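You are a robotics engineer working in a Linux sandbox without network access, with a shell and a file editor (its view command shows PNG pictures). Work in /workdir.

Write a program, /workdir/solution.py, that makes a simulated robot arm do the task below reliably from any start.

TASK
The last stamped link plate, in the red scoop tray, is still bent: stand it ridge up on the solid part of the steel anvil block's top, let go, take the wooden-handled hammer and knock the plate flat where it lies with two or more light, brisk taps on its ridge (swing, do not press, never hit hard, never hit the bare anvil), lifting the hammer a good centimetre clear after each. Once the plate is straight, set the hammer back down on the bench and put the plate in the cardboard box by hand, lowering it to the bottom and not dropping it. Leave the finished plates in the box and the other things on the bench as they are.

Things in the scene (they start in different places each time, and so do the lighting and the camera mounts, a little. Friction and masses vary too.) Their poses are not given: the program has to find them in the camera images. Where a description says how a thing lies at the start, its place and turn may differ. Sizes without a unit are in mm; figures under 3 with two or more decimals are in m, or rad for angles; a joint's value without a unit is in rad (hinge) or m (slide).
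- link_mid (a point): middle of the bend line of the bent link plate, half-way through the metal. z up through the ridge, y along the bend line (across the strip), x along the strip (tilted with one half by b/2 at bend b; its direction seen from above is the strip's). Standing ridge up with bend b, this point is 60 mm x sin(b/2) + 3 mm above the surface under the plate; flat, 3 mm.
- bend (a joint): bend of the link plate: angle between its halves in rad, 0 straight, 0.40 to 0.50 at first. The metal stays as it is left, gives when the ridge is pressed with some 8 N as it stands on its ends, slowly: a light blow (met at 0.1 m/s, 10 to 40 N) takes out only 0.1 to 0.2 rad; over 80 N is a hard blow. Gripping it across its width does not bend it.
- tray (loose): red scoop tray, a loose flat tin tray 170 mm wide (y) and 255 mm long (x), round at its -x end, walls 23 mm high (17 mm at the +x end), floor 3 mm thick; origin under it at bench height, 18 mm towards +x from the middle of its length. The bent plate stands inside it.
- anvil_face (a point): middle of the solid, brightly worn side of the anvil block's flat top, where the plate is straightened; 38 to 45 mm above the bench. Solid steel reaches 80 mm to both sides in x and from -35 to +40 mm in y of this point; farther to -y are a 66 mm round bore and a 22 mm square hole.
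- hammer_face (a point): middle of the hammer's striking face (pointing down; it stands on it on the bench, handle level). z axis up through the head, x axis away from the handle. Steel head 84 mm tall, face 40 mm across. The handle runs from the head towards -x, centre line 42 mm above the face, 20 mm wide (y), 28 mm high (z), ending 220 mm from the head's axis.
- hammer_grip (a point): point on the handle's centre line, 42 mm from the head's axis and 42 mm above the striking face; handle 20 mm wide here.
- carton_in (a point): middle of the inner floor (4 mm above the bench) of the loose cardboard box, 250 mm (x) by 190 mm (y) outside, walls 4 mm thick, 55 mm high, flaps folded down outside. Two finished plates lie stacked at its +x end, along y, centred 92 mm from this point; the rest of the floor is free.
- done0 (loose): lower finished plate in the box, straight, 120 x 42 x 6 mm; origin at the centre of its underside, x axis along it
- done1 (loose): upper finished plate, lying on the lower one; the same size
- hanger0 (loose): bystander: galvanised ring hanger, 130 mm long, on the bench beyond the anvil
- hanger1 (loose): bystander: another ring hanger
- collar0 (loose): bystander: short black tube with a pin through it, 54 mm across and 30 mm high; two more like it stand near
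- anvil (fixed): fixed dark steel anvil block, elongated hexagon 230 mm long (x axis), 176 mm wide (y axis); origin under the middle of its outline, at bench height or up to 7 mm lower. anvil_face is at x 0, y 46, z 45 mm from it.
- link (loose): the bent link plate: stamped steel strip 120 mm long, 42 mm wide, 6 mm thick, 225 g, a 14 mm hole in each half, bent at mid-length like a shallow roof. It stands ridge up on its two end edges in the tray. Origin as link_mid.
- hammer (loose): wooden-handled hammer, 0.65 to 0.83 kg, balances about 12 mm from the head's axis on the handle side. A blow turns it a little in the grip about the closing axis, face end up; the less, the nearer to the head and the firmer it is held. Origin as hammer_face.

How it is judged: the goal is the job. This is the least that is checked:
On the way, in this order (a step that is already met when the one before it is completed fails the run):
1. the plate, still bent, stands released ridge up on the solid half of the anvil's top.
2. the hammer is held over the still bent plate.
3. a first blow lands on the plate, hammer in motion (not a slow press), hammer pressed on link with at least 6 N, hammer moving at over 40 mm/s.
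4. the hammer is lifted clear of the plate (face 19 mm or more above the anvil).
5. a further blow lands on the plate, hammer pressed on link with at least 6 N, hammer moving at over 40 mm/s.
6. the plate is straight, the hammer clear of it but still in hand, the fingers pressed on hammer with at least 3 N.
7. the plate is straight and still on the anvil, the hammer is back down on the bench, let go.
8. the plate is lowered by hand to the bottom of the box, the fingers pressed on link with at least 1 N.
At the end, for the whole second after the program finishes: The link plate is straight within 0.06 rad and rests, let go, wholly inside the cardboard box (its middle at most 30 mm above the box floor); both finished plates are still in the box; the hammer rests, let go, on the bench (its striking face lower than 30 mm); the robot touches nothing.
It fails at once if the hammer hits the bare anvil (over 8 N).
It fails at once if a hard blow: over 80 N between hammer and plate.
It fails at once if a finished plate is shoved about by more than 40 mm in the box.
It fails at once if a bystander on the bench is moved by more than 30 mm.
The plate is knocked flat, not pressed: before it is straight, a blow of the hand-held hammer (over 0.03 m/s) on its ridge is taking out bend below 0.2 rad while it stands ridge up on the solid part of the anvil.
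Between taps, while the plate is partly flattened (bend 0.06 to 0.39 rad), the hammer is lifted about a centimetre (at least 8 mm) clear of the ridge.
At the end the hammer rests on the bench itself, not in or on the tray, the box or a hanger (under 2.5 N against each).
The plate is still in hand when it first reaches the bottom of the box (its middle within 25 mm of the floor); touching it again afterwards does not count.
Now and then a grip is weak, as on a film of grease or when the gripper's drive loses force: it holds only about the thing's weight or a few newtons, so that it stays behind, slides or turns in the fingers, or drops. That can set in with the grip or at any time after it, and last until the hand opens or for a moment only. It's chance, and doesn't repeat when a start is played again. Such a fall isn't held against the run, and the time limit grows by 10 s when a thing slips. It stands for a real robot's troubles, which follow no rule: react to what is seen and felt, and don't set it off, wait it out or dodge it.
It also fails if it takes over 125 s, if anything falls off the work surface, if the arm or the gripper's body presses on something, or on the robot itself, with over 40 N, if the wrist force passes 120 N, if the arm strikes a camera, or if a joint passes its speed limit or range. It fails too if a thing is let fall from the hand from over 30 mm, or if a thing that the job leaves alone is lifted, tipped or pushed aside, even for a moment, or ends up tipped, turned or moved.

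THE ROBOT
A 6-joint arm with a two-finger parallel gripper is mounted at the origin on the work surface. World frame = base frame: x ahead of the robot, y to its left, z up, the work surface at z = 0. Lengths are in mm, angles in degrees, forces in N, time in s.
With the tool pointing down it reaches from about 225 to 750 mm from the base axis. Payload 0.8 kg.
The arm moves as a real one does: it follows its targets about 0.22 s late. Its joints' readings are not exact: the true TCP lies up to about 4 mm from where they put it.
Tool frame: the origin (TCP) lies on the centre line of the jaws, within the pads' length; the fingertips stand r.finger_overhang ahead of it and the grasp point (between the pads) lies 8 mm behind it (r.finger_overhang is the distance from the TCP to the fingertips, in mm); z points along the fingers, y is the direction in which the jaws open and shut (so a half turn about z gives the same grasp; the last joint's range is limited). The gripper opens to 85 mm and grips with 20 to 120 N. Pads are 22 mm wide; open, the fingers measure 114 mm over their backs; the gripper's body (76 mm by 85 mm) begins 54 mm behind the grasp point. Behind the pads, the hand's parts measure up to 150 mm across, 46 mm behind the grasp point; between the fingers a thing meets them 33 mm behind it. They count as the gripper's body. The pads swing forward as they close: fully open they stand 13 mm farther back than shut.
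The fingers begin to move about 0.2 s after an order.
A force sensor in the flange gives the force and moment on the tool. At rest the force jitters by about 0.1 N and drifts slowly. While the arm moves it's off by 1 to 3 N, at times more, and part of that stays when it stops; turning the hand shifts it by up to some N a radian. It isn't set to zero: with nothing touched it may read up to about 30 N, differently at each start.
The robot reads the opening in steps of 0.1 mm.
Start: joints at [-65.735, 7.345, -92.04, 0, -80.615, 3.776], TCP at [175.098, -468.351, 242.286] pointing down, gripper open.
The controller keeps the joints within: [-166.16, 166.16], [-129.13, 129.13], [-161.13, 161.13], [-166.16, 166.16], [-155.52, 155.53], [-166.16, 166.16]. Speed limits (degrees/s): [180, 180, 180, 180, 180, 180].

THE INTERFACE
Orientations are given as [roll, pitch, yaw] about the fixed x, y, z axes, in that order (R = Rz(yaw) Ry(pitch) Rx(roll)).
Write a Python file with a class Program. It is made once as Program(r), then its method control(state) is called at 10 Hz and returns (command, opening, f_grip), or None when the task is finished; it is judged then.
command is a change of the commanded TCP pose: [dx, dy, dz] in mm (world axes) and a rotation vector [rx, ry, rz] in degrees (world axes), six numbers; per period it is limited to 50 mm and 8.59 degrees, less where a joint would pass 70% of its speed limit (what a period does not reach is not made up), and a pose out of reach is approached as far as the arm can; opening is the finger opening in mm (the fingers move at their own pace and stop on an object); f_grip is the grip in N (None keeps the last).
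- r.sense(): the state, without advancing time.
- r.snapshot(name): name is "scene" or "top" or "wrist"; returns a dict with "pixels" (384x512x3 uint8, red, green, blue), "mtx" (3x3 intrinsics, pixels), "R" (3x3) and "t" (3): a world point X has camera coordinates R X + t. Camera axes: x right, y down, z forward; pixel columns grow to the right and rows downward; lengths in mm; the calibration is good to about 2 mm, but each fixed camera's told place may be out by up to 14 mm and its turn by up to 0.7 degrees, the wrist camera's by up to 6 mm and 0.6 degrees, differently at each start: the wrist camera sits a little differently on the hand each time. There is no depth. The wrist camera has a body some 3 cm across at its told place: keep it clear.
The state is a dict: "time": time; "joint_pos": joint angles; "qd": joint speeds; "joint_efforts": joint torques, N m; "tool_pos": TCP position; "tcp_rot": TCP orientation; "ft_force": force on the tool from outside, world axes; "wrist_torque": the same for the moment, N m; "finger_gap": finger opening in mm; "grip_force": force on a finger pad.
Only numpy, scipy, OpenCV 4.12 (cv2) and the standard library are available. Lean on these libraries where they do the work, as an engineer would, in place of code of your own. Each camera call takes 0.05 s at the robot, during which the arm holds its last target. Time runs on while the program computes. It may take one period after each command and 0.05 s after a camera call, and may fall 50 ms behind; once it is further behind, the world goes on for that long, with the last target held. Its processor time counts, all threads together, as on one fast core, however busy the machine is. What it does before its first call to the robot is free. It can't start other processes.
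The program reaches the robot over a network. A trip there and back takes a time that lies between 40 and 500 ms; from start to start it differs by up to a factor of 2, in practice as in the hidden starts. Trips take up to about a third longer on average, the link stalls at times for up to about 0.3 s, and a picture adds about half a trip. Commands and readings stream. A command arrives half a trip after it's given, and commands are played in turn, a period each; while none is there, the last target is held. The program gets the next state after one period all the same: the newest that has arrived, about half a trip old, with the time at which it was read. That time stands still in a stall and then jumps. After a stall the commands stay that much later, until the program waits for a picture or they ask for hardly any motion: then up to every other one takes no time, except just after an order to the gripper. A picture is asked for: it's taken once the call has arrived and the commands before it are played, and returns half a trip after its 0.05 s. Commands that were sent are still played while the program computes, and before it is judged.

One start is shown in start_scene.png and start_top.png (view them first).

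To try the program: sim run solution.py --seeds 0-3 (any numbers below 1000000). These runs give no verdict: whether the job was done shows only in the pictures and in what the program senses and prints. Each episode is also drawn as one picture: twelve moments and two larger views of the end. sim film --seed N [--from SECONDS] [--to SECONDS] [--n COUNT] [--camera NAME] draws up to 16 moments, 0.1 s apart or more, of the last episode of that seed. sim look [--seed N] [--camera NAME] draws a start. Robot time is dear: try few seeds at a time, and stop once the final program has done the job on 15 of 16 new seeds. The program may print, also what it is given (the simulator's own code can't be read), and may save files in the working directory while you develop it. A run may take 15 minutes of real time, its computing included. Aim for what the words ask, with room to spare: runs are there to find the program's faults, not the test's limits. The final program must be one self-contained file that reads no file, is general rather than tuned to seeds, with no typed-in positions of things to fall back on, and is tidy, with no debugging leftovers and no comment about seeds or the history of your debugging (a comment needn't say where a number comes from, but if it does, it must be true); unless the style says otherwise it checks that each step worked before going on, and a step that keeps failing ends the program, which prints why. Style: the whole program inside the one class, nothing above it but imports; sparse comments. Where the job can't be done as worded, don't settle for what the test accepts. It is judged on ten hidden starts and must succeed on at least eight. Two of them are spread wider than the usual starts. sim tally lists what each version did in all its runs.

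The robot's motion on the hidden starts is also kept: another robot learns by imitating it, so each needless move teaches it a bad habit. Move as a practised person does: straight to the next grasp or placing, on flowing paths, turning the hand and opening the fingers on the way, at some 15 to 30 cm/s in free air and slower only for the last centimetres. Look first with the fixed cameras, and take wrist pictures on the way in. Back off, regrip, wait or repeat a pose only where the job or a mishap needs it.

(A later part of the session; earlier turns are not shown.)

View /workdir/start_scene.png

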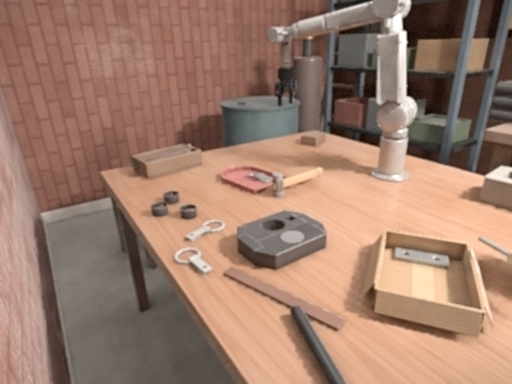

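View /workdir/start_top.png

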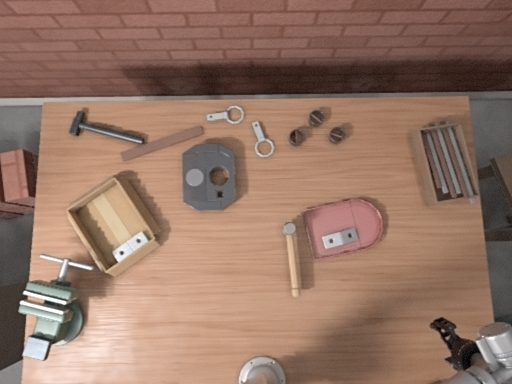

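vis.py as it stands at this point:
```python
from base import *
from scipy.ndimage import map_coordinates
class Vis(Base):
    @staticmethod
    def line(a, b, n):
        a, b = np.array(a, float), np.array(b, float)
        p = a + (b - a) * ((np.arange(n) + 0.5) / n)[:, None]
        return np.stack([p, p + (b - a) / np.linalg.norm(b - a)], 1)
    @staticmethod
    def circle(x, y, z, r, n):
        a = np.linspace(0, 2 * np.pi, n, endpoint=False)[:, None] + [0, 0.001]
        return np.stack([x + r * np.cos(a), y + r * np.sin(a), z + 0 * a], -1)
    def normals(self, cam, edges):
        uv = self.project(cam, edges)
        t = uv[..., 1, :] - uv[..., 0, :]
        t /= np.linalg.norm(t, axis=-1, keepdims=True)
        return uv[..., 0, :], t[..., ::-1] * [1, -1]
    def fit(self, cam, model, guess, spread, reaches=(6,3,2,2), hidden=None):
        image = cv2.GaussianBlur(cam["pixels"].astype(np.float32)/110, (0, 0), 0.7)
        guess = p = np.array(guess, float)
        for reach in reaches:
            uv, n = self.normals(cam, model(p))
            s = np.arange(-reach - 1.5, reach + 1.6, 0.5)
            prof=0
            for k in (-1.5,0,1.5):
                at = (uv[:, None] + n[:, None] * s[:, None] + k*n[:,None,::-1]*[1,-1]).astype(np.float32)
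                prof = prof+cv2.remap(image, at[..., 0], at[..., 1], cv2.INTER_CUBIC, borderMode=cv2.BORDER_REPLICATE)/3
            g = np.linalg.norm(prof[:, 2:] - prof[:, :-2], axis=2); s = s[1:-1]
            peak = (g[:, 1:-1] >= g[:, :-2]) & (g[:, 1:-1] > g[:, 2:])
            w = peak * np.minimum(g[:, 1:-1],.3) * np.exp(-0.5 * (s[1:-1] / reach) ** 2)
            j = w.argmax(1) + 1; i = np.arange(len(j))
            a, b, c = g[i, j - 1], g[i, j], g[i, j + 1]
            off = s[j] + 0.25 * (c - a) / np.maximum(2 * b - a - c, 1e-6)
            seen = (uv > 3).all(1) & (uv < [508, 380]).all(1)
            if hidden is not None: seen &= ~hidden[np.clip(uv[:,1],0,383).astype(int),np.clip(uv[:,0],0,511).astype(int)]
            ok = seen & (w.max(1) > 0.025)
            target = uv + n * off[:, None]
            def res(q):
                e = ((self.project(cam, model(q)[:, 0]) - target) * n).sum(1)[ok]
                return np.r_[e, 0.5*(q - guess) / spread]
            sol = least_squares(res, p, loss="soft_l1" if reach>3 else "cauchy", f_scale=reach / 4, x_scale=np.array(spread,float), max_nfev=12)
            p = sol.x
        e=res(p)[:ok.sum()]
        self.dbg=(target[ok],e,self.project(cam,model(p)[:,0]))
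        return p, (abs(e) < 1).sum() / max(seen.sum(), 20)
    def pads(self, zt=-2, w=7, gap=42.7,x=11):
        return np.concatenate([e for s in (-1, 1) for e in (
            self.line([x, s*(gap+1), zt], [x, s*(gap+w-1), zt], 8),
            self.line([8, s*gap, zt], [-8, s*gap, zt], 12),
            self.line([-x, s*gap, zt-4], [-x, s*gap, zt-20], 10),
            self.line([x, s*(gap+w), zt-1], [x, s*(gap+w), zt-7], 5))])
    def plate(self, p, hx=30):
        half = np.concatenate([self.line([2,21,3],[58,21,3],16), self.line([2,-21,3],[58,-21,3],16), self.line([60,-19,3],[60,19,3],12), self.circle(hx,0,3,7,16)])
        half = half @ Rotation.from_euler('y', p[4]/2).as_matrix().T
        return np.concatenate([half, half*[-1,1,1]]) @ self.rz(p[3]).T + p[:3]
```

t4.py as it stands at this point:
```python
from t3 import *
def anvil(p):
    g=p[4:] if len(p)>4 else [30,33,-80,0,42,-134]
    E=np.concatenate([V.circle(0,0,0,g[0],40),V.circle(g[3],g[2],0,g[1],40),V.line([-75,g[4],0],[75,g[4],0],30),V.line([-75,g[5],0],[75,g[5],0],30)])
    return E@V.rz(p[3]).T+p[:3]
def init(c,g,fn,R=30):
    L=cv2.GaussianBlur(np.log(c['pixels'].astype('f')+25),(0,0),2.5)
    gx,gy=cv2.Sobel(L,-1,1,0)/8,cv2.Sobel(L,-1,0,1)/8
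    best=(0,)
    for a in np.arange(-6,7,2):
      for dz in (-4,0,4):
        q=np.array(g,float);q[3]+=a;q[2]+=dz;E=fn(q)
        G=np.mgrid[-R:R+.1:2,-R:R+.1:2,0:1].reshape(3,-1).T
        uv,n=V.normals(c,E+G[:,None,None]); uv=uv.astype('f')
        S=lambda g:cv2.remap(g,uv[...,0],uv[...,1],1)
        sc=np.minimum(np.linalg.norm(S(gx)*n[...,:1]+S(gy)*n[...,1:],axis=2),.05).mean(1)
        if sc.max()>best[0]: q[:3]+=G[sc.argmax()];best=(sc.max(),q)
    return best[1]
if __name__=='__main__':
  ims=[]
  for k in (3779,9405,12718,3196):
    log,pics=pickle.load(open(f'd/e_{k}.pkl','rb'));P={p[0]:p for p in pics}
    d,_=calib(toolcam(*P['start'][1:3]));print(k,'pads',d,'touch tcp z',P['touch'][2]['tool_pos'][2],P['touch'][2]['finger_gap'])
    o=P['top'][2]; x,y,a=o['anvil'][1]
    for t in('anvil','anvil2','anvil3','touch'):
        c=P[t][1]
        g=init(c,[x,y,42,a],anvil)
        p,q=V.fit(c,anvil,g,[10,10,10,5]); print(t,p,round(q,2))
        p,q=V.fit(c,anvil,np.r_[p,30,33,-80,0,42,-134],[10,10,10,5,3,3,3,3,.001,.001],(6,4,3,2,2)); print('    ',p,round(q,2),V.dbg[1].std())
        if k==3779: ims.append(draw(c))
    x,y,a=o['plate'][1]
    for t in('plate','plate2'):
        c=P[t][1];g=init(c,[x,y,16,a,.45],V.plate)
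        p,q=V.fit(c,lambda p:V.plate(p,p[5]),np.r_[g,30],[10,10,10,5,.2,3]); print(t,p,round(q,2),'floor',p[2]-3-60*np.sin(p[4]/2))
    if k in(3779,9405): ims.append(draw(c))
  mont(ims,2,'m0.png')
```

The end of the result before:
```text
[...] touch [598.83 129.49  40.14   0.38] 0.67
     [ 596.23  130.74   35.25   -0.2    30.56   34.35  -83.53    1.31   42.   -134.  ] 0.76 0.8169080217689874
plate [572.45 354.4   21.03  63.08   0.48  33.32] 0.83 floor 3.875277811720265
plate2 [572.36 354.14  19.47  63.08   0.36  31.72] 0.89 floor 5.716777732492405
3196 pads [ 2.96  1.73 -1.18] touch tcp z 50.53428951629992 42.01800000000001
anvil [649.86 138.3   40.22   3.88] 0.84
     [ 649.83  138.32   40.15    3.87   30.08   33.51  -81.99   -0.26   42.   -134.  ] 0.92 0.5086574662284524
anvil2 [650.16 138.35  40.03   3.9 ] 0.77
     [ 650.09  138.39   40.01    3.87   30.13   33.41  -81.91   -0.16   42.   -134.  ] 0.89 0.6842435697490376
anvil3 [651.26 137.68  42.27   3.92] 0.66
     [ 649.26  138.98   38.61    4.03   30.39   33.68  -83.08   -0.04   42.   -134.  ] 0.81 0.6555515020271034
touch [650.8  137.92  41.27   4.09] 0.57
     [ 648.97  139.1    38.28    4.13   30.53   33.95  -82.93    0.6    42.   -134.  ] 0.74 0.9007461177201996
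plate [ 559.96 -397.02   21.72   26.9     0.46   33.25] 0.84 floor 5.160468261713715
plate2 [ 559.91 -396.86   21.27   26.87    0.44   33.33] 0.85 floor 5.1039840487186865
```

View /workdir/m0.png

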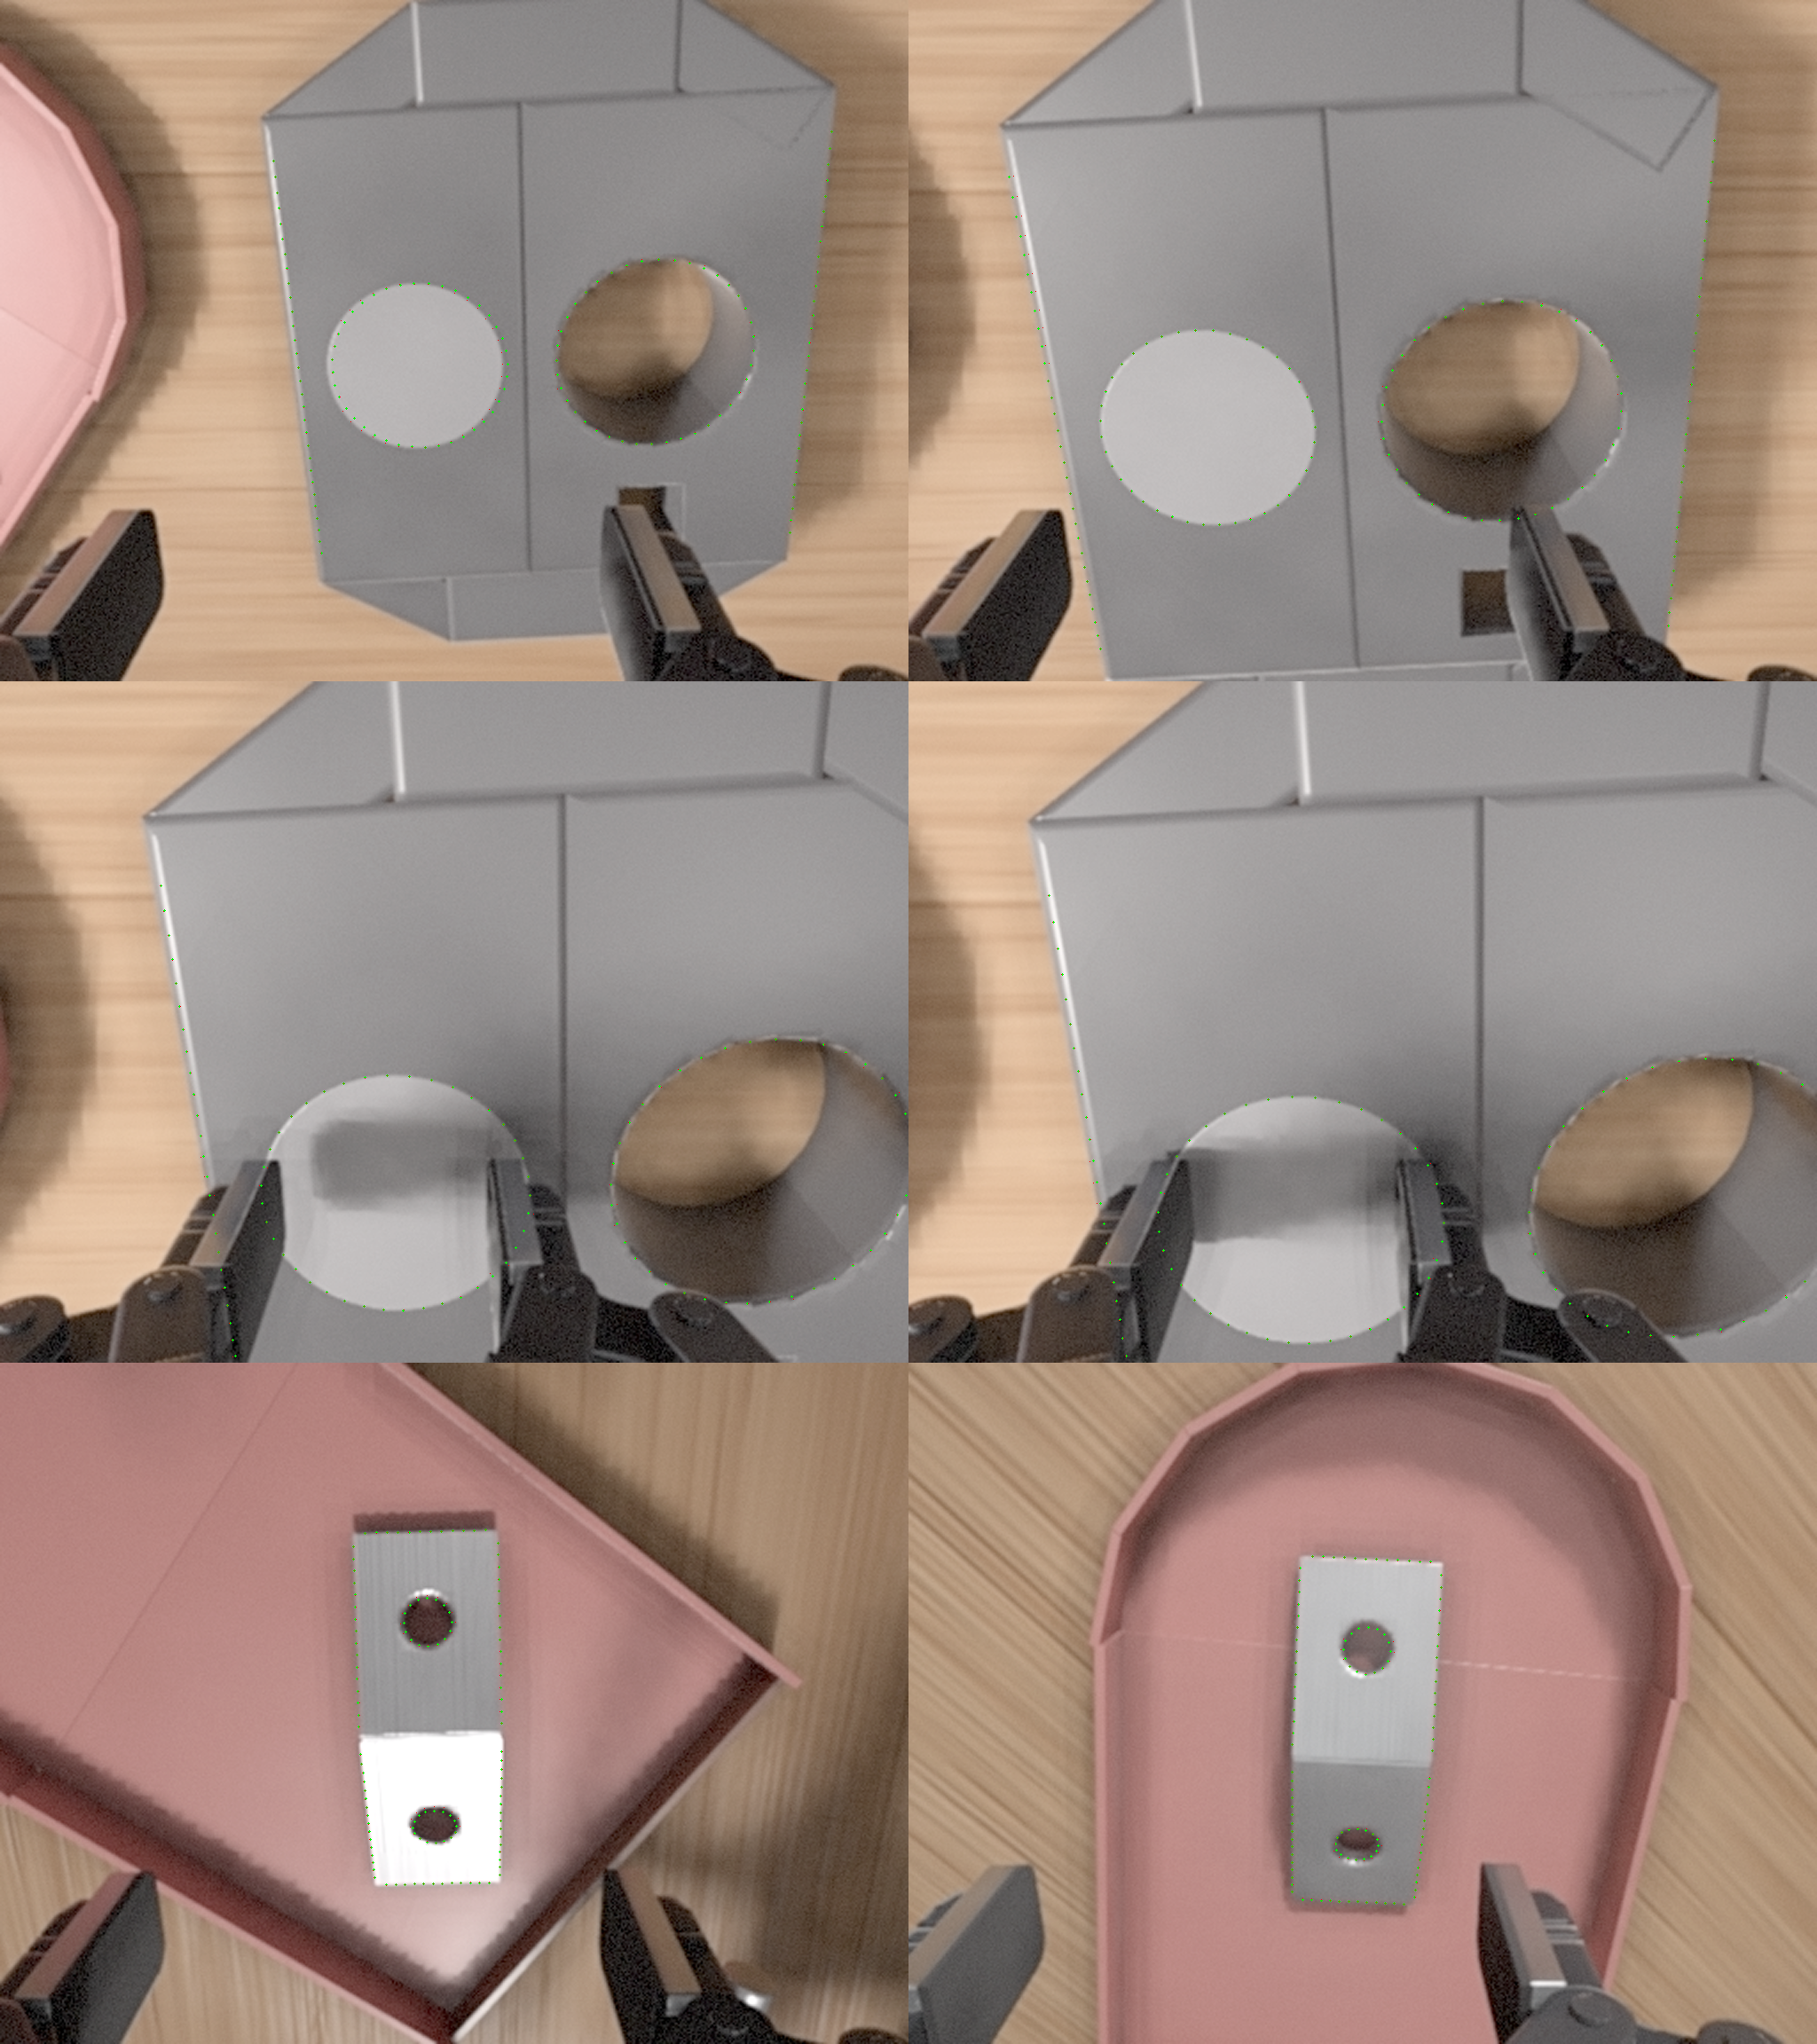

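```bash
cd /workdir; python3 - <<'E'
s=open('vis.py').read()
s=s.replace('cv2.GaussianBlur(cam["pixels"].astype(np.float32)/110, (0, 0), 0.7)','cv2.GaussianBlur(cv2.transform(cam["pixels"].astype(np.float32), np.array([[0,.35,0],[1,0,-1],[1,-1,0]])/50), (0, 0), 0.8)').replace('np.minimum(g[:, 1:-1],.3)','np.minimum(g[:, 1:-1],.5)')
open('vis.py','w').write(s)
E
cat > t5.py <<'E'
from t4 import *
def pads(p):
    dx,dy,dz,rz,w,xf,gf,wo=p
    E=np.concatenate([e for s in (-1, 1) for e in (
            V.line([11, s*44.2, -2], [11, s*49, -2], 8),
            V.line([8, s*42.7, -2], [-6, s*42.7, -2], 12),
            V.line([-xf, s*gf, -7], [-xf, s*gf, -22], 10),
            V.line([11, s*(42.7+w), -3], [11, s*(42.7+w), -9], 6))])
    return E@V.rz(rz).T+[dx,dy,dz]
A=[]
for i in range(16):
    d=load(i);c=toolcam(d['wrist'],d['state'])
    p,q=calib(c)
    p,q=V.fit(c,pads,np.r_[p,0,7,11,42.7,0],[4,4,4,.5,2,2,.001,1],(4,3,2,2));print(p,round(q,2),V.dbg[1].std().round(2));A.append(p)
print(np.median(A,0))
def anv(p):
    rb,yb,e,ye=p[4:]
    C=[(80,42),(e,-46+ye),(e,-46-ye),(80,-134),(-80,-134),(-e,-46-ye),(-e,-46+ye),(-80,42)]
    E=np.concatenate([V.circle(0,0,0,30,40),V.circle(0,yb,0,rb,40)]+[V.line([*C[i-1],0],[*C[i],0],30 if i%4==0 else 10) for i in range(8)])
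    return E@V.rz(p[3]).T+p[:3]
def ham(p):
    E=np.concatenate([V.circle(0,0,84,20,40)]+[V.line([-45,s*p[4],52],[-150,s*p[4],52],20) for s in(-1,1)])
    return E@V.rz(p[3]).T+p[:3]
ims=[]
for k in (3779,9405,12718,3196):
    log,pics=pickle.load(open(f'd/e_{k}.pkl','rb'));P={p[0]:p for p in pics}
    c=toolcam(*P['start'][1:3]);d,_=calib(c);d,_=V.fit(c,pads,np.r_[d,0,np.median(A,0)[4:]],[4,4,4,.5,.001,.001,.001,.001],(3,2,2));print(k,'pads',d,'touch tcp z',P['touch'][2]['tool_pos'][2])
    o=P['top'][2]; x,y,a=o['anvil'][1]
    for t in('anvil','anvil2'):
        c=P[t][1]
        g=init(c,[x,y,42,a],anvil)
        p,q=V.fit(c,anv,np.r_[g,33.5,-82,115,46],[10,10,10,5,3,3,5,5],(8,6,4,3,2,2)); print('    ',p,round(q,2),V.dbg[1].std(), 'tip',P['touch'][2]['tool_pos'][2]-p[2]-d[2])
        if t=='anvil' and k<4000: ims.append(draw(c))
    x,y,a=o['plate'][1]
    for t in('plate','plate2'):
        c=P[t][1];g=init(c,[x,y,16,a,.45],lambda p:V.plate(p,33))
        p,q=V.fit(c,lambda p:V.plate(p,33),g,[10,10,10,5,.2]); print(t,p,round(q,2),'floor',p[2]-3-60*np.sin(p[4]/2)+d[2])
    x,y,a=o['hammer'][1];c=P['hammer'][1]
    g=init(c,[x,y,0,a,10],ham)
    p,q=V.fit(c,ham,g,[10,10,10,5,2]); print('ham',p,q,p[2]+d[2])
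    if k<4000: ims.append(draw(c))
mont(ims,2,'m0.png')
E
python3 t5.py
```

View /workdir/m0.png

```text
[-5.59  2.28 -4.21 -0.34  7.74  8.84 42.7   0.  ] 0.93 0.41
[-4.72 -3.43 -3.37 -0.21  7.25  8.53 42.7   0.  ] 0.92 0.62
[-6.91  1.43 -1.41  0.47  7.39  8.49 42.7   0.  ] 0.92 0.49
[-1.88  0.74 -4.86 -0.16  7.39  8.48 42.7   0.  ] 0.92 0.54
[-1.54  0.66  2.48 -0.36  7.38  8.67 42.7   0.  ] 0.92 0.5
[ 1.76  2.06  0.69  0.29  7.42  8.58 42.7   0.  ] 0.92 0.5
[-2.34  2.43 -6.77 -0.26  7.4   8.39 42.7   0.  ] 0.92 0.5
[-2.66 -1.06 -3.57 -0.28  7.34  8.48 42.7   0.  ] 0.92 0.6
[-3.84 -1.54 -3.24  0.49  7.4   8.6  42.7   0.  ] 0.92 0.53
[-2.39  3.01 -3.56  0.11  7.5   8.54 42.7   0.  ] 0.92 0.47
[-6.03 -3.24  0.33 -0.31  7.26  8.54 42.7   0.  ] 0.92 0.58
[-7.33  2.33 -0.22  0.35  7.31  8.49 42.7   0.  ] 0.88 0.15
[-0.12  0.12 -5.95  0.05  7.36  8.66 42.7   0.  ] 0.92 0.53
[-2.5   3.63 -4.5   0.27  7.5   8.56 42.7   0.  ] 0.92 0.47
[-4.94  1.94 -3.37 -0.05  7.47  8.57 42.7   0.  ] 0.92 0.43
[-1.28 -4.84 -5.87  0.02  7.29  8.61 42.7   0.  ] 0.92 0.66
[-2.58  1.09 -3.47 -0.02  7.39  8.55 42.7   0.  ]
3779 pads [-5.03  2.29 -4.21  0.27  7.39  8.55 42.7   0.  ] touch tcp z 54.27105952916143
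     [488.89 252.91  48.3    2.88  33.29 -81.92 114.56  45.54] 0.8 0.6568554728120988 tip 10.183470585816645
     [489.12 252.67  48.66   2.92  33.33 -81.98 115.22  46.18] 0.83 0.5445498453875969 tip 9.82529333249675
plate [445.81 496.67  29.66 -88.57   0.53] 0.84 floor 6.8155548069742
plate2 [445.83 496.7   30.14 -88.57   0.54] 0.82 floor 6.918312389138899
ham [562.78 -93.27 -20.65  -2.45   9.2 ] 0.8 -24.860137133474623
9405 pads [-4.72 -3.45 -3.38 -0.2   7.39  8.55 42.7   0.  ] touch tcp z 56.950251467342774
     [631.5  202.96  49.88  10.82  33.51 -82.21 115.61  44.89] 0.83 0.6449138015769824 tip 10.44849572834307
     [631.71 202.99  50.01  10.82  33.51 -82.22 118.17  49.36] 0.86 0.5262764349259784 tip 10.319438417208312
plate [ 489.75 -381.87   27.86   43.15    0.51] 0.88 floor 6.290370914790396
plate2 [ 489.81 -382.08   27.79   43.13    0.51] 0.88 floor 6.231374927104591
ham [659.58 -10.58 -17.44   3.77  10.91] 0.8875 -20.81845437960139
12718 pads [-1.57  0.65  2.52 -0.36  7.39  8.55 42.7   0.  ] touch tcp z 50.788419885974776
     [597.19 130.28  38.44   0.33  33.53 -81.9  114.76  45.91] 0.83 0.6227225642707214 tip 9.829769289062378
     [597.38 130.25  38.54   0.36  33.42 -81.93 114.55  42.56] 0.84 0.5924429920727406 tip 9.734982135420042
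plate [572.46 354.37  20.97  63.11   0.45] 0.85 floor 7.059940695208436
plate2 [572.45 354.33  19.97  63.11   0.4 ] 0.84 floor 7.45130344626129
ham [579.66 -91.07 -12.19 -19.13  10.8 ] 0.6625 -9.672069232539016
3196 pads [ 1.75  2.07  0.68  0.28  7.39  8.55 42.7   0.  ] touch tcp z 50.53428951629992
     [649.82 138.29  40.22   3.86  33.45 -81.85 114.69  47.  ] 0.85 0.6673316575484673 tip 9.63342947746015
     [650.18 138.41  40.13   3.87  33.45 -81.84 116.    46.88] 0.83 0.5871992181106183 tip 9.719239163058036
plate [ 559.92 -397.06   21.53   26.92    0.43] 0.87 floor 6.411509860038723
plate2 [ 559.94 -396.86   21.25   26.9     0.43] 0.88 floor 6.242985270545778
ham [ 648.14 -158.6    -8.99   -1.38   10.5 ] 0.7625 -8.311776565675826
```

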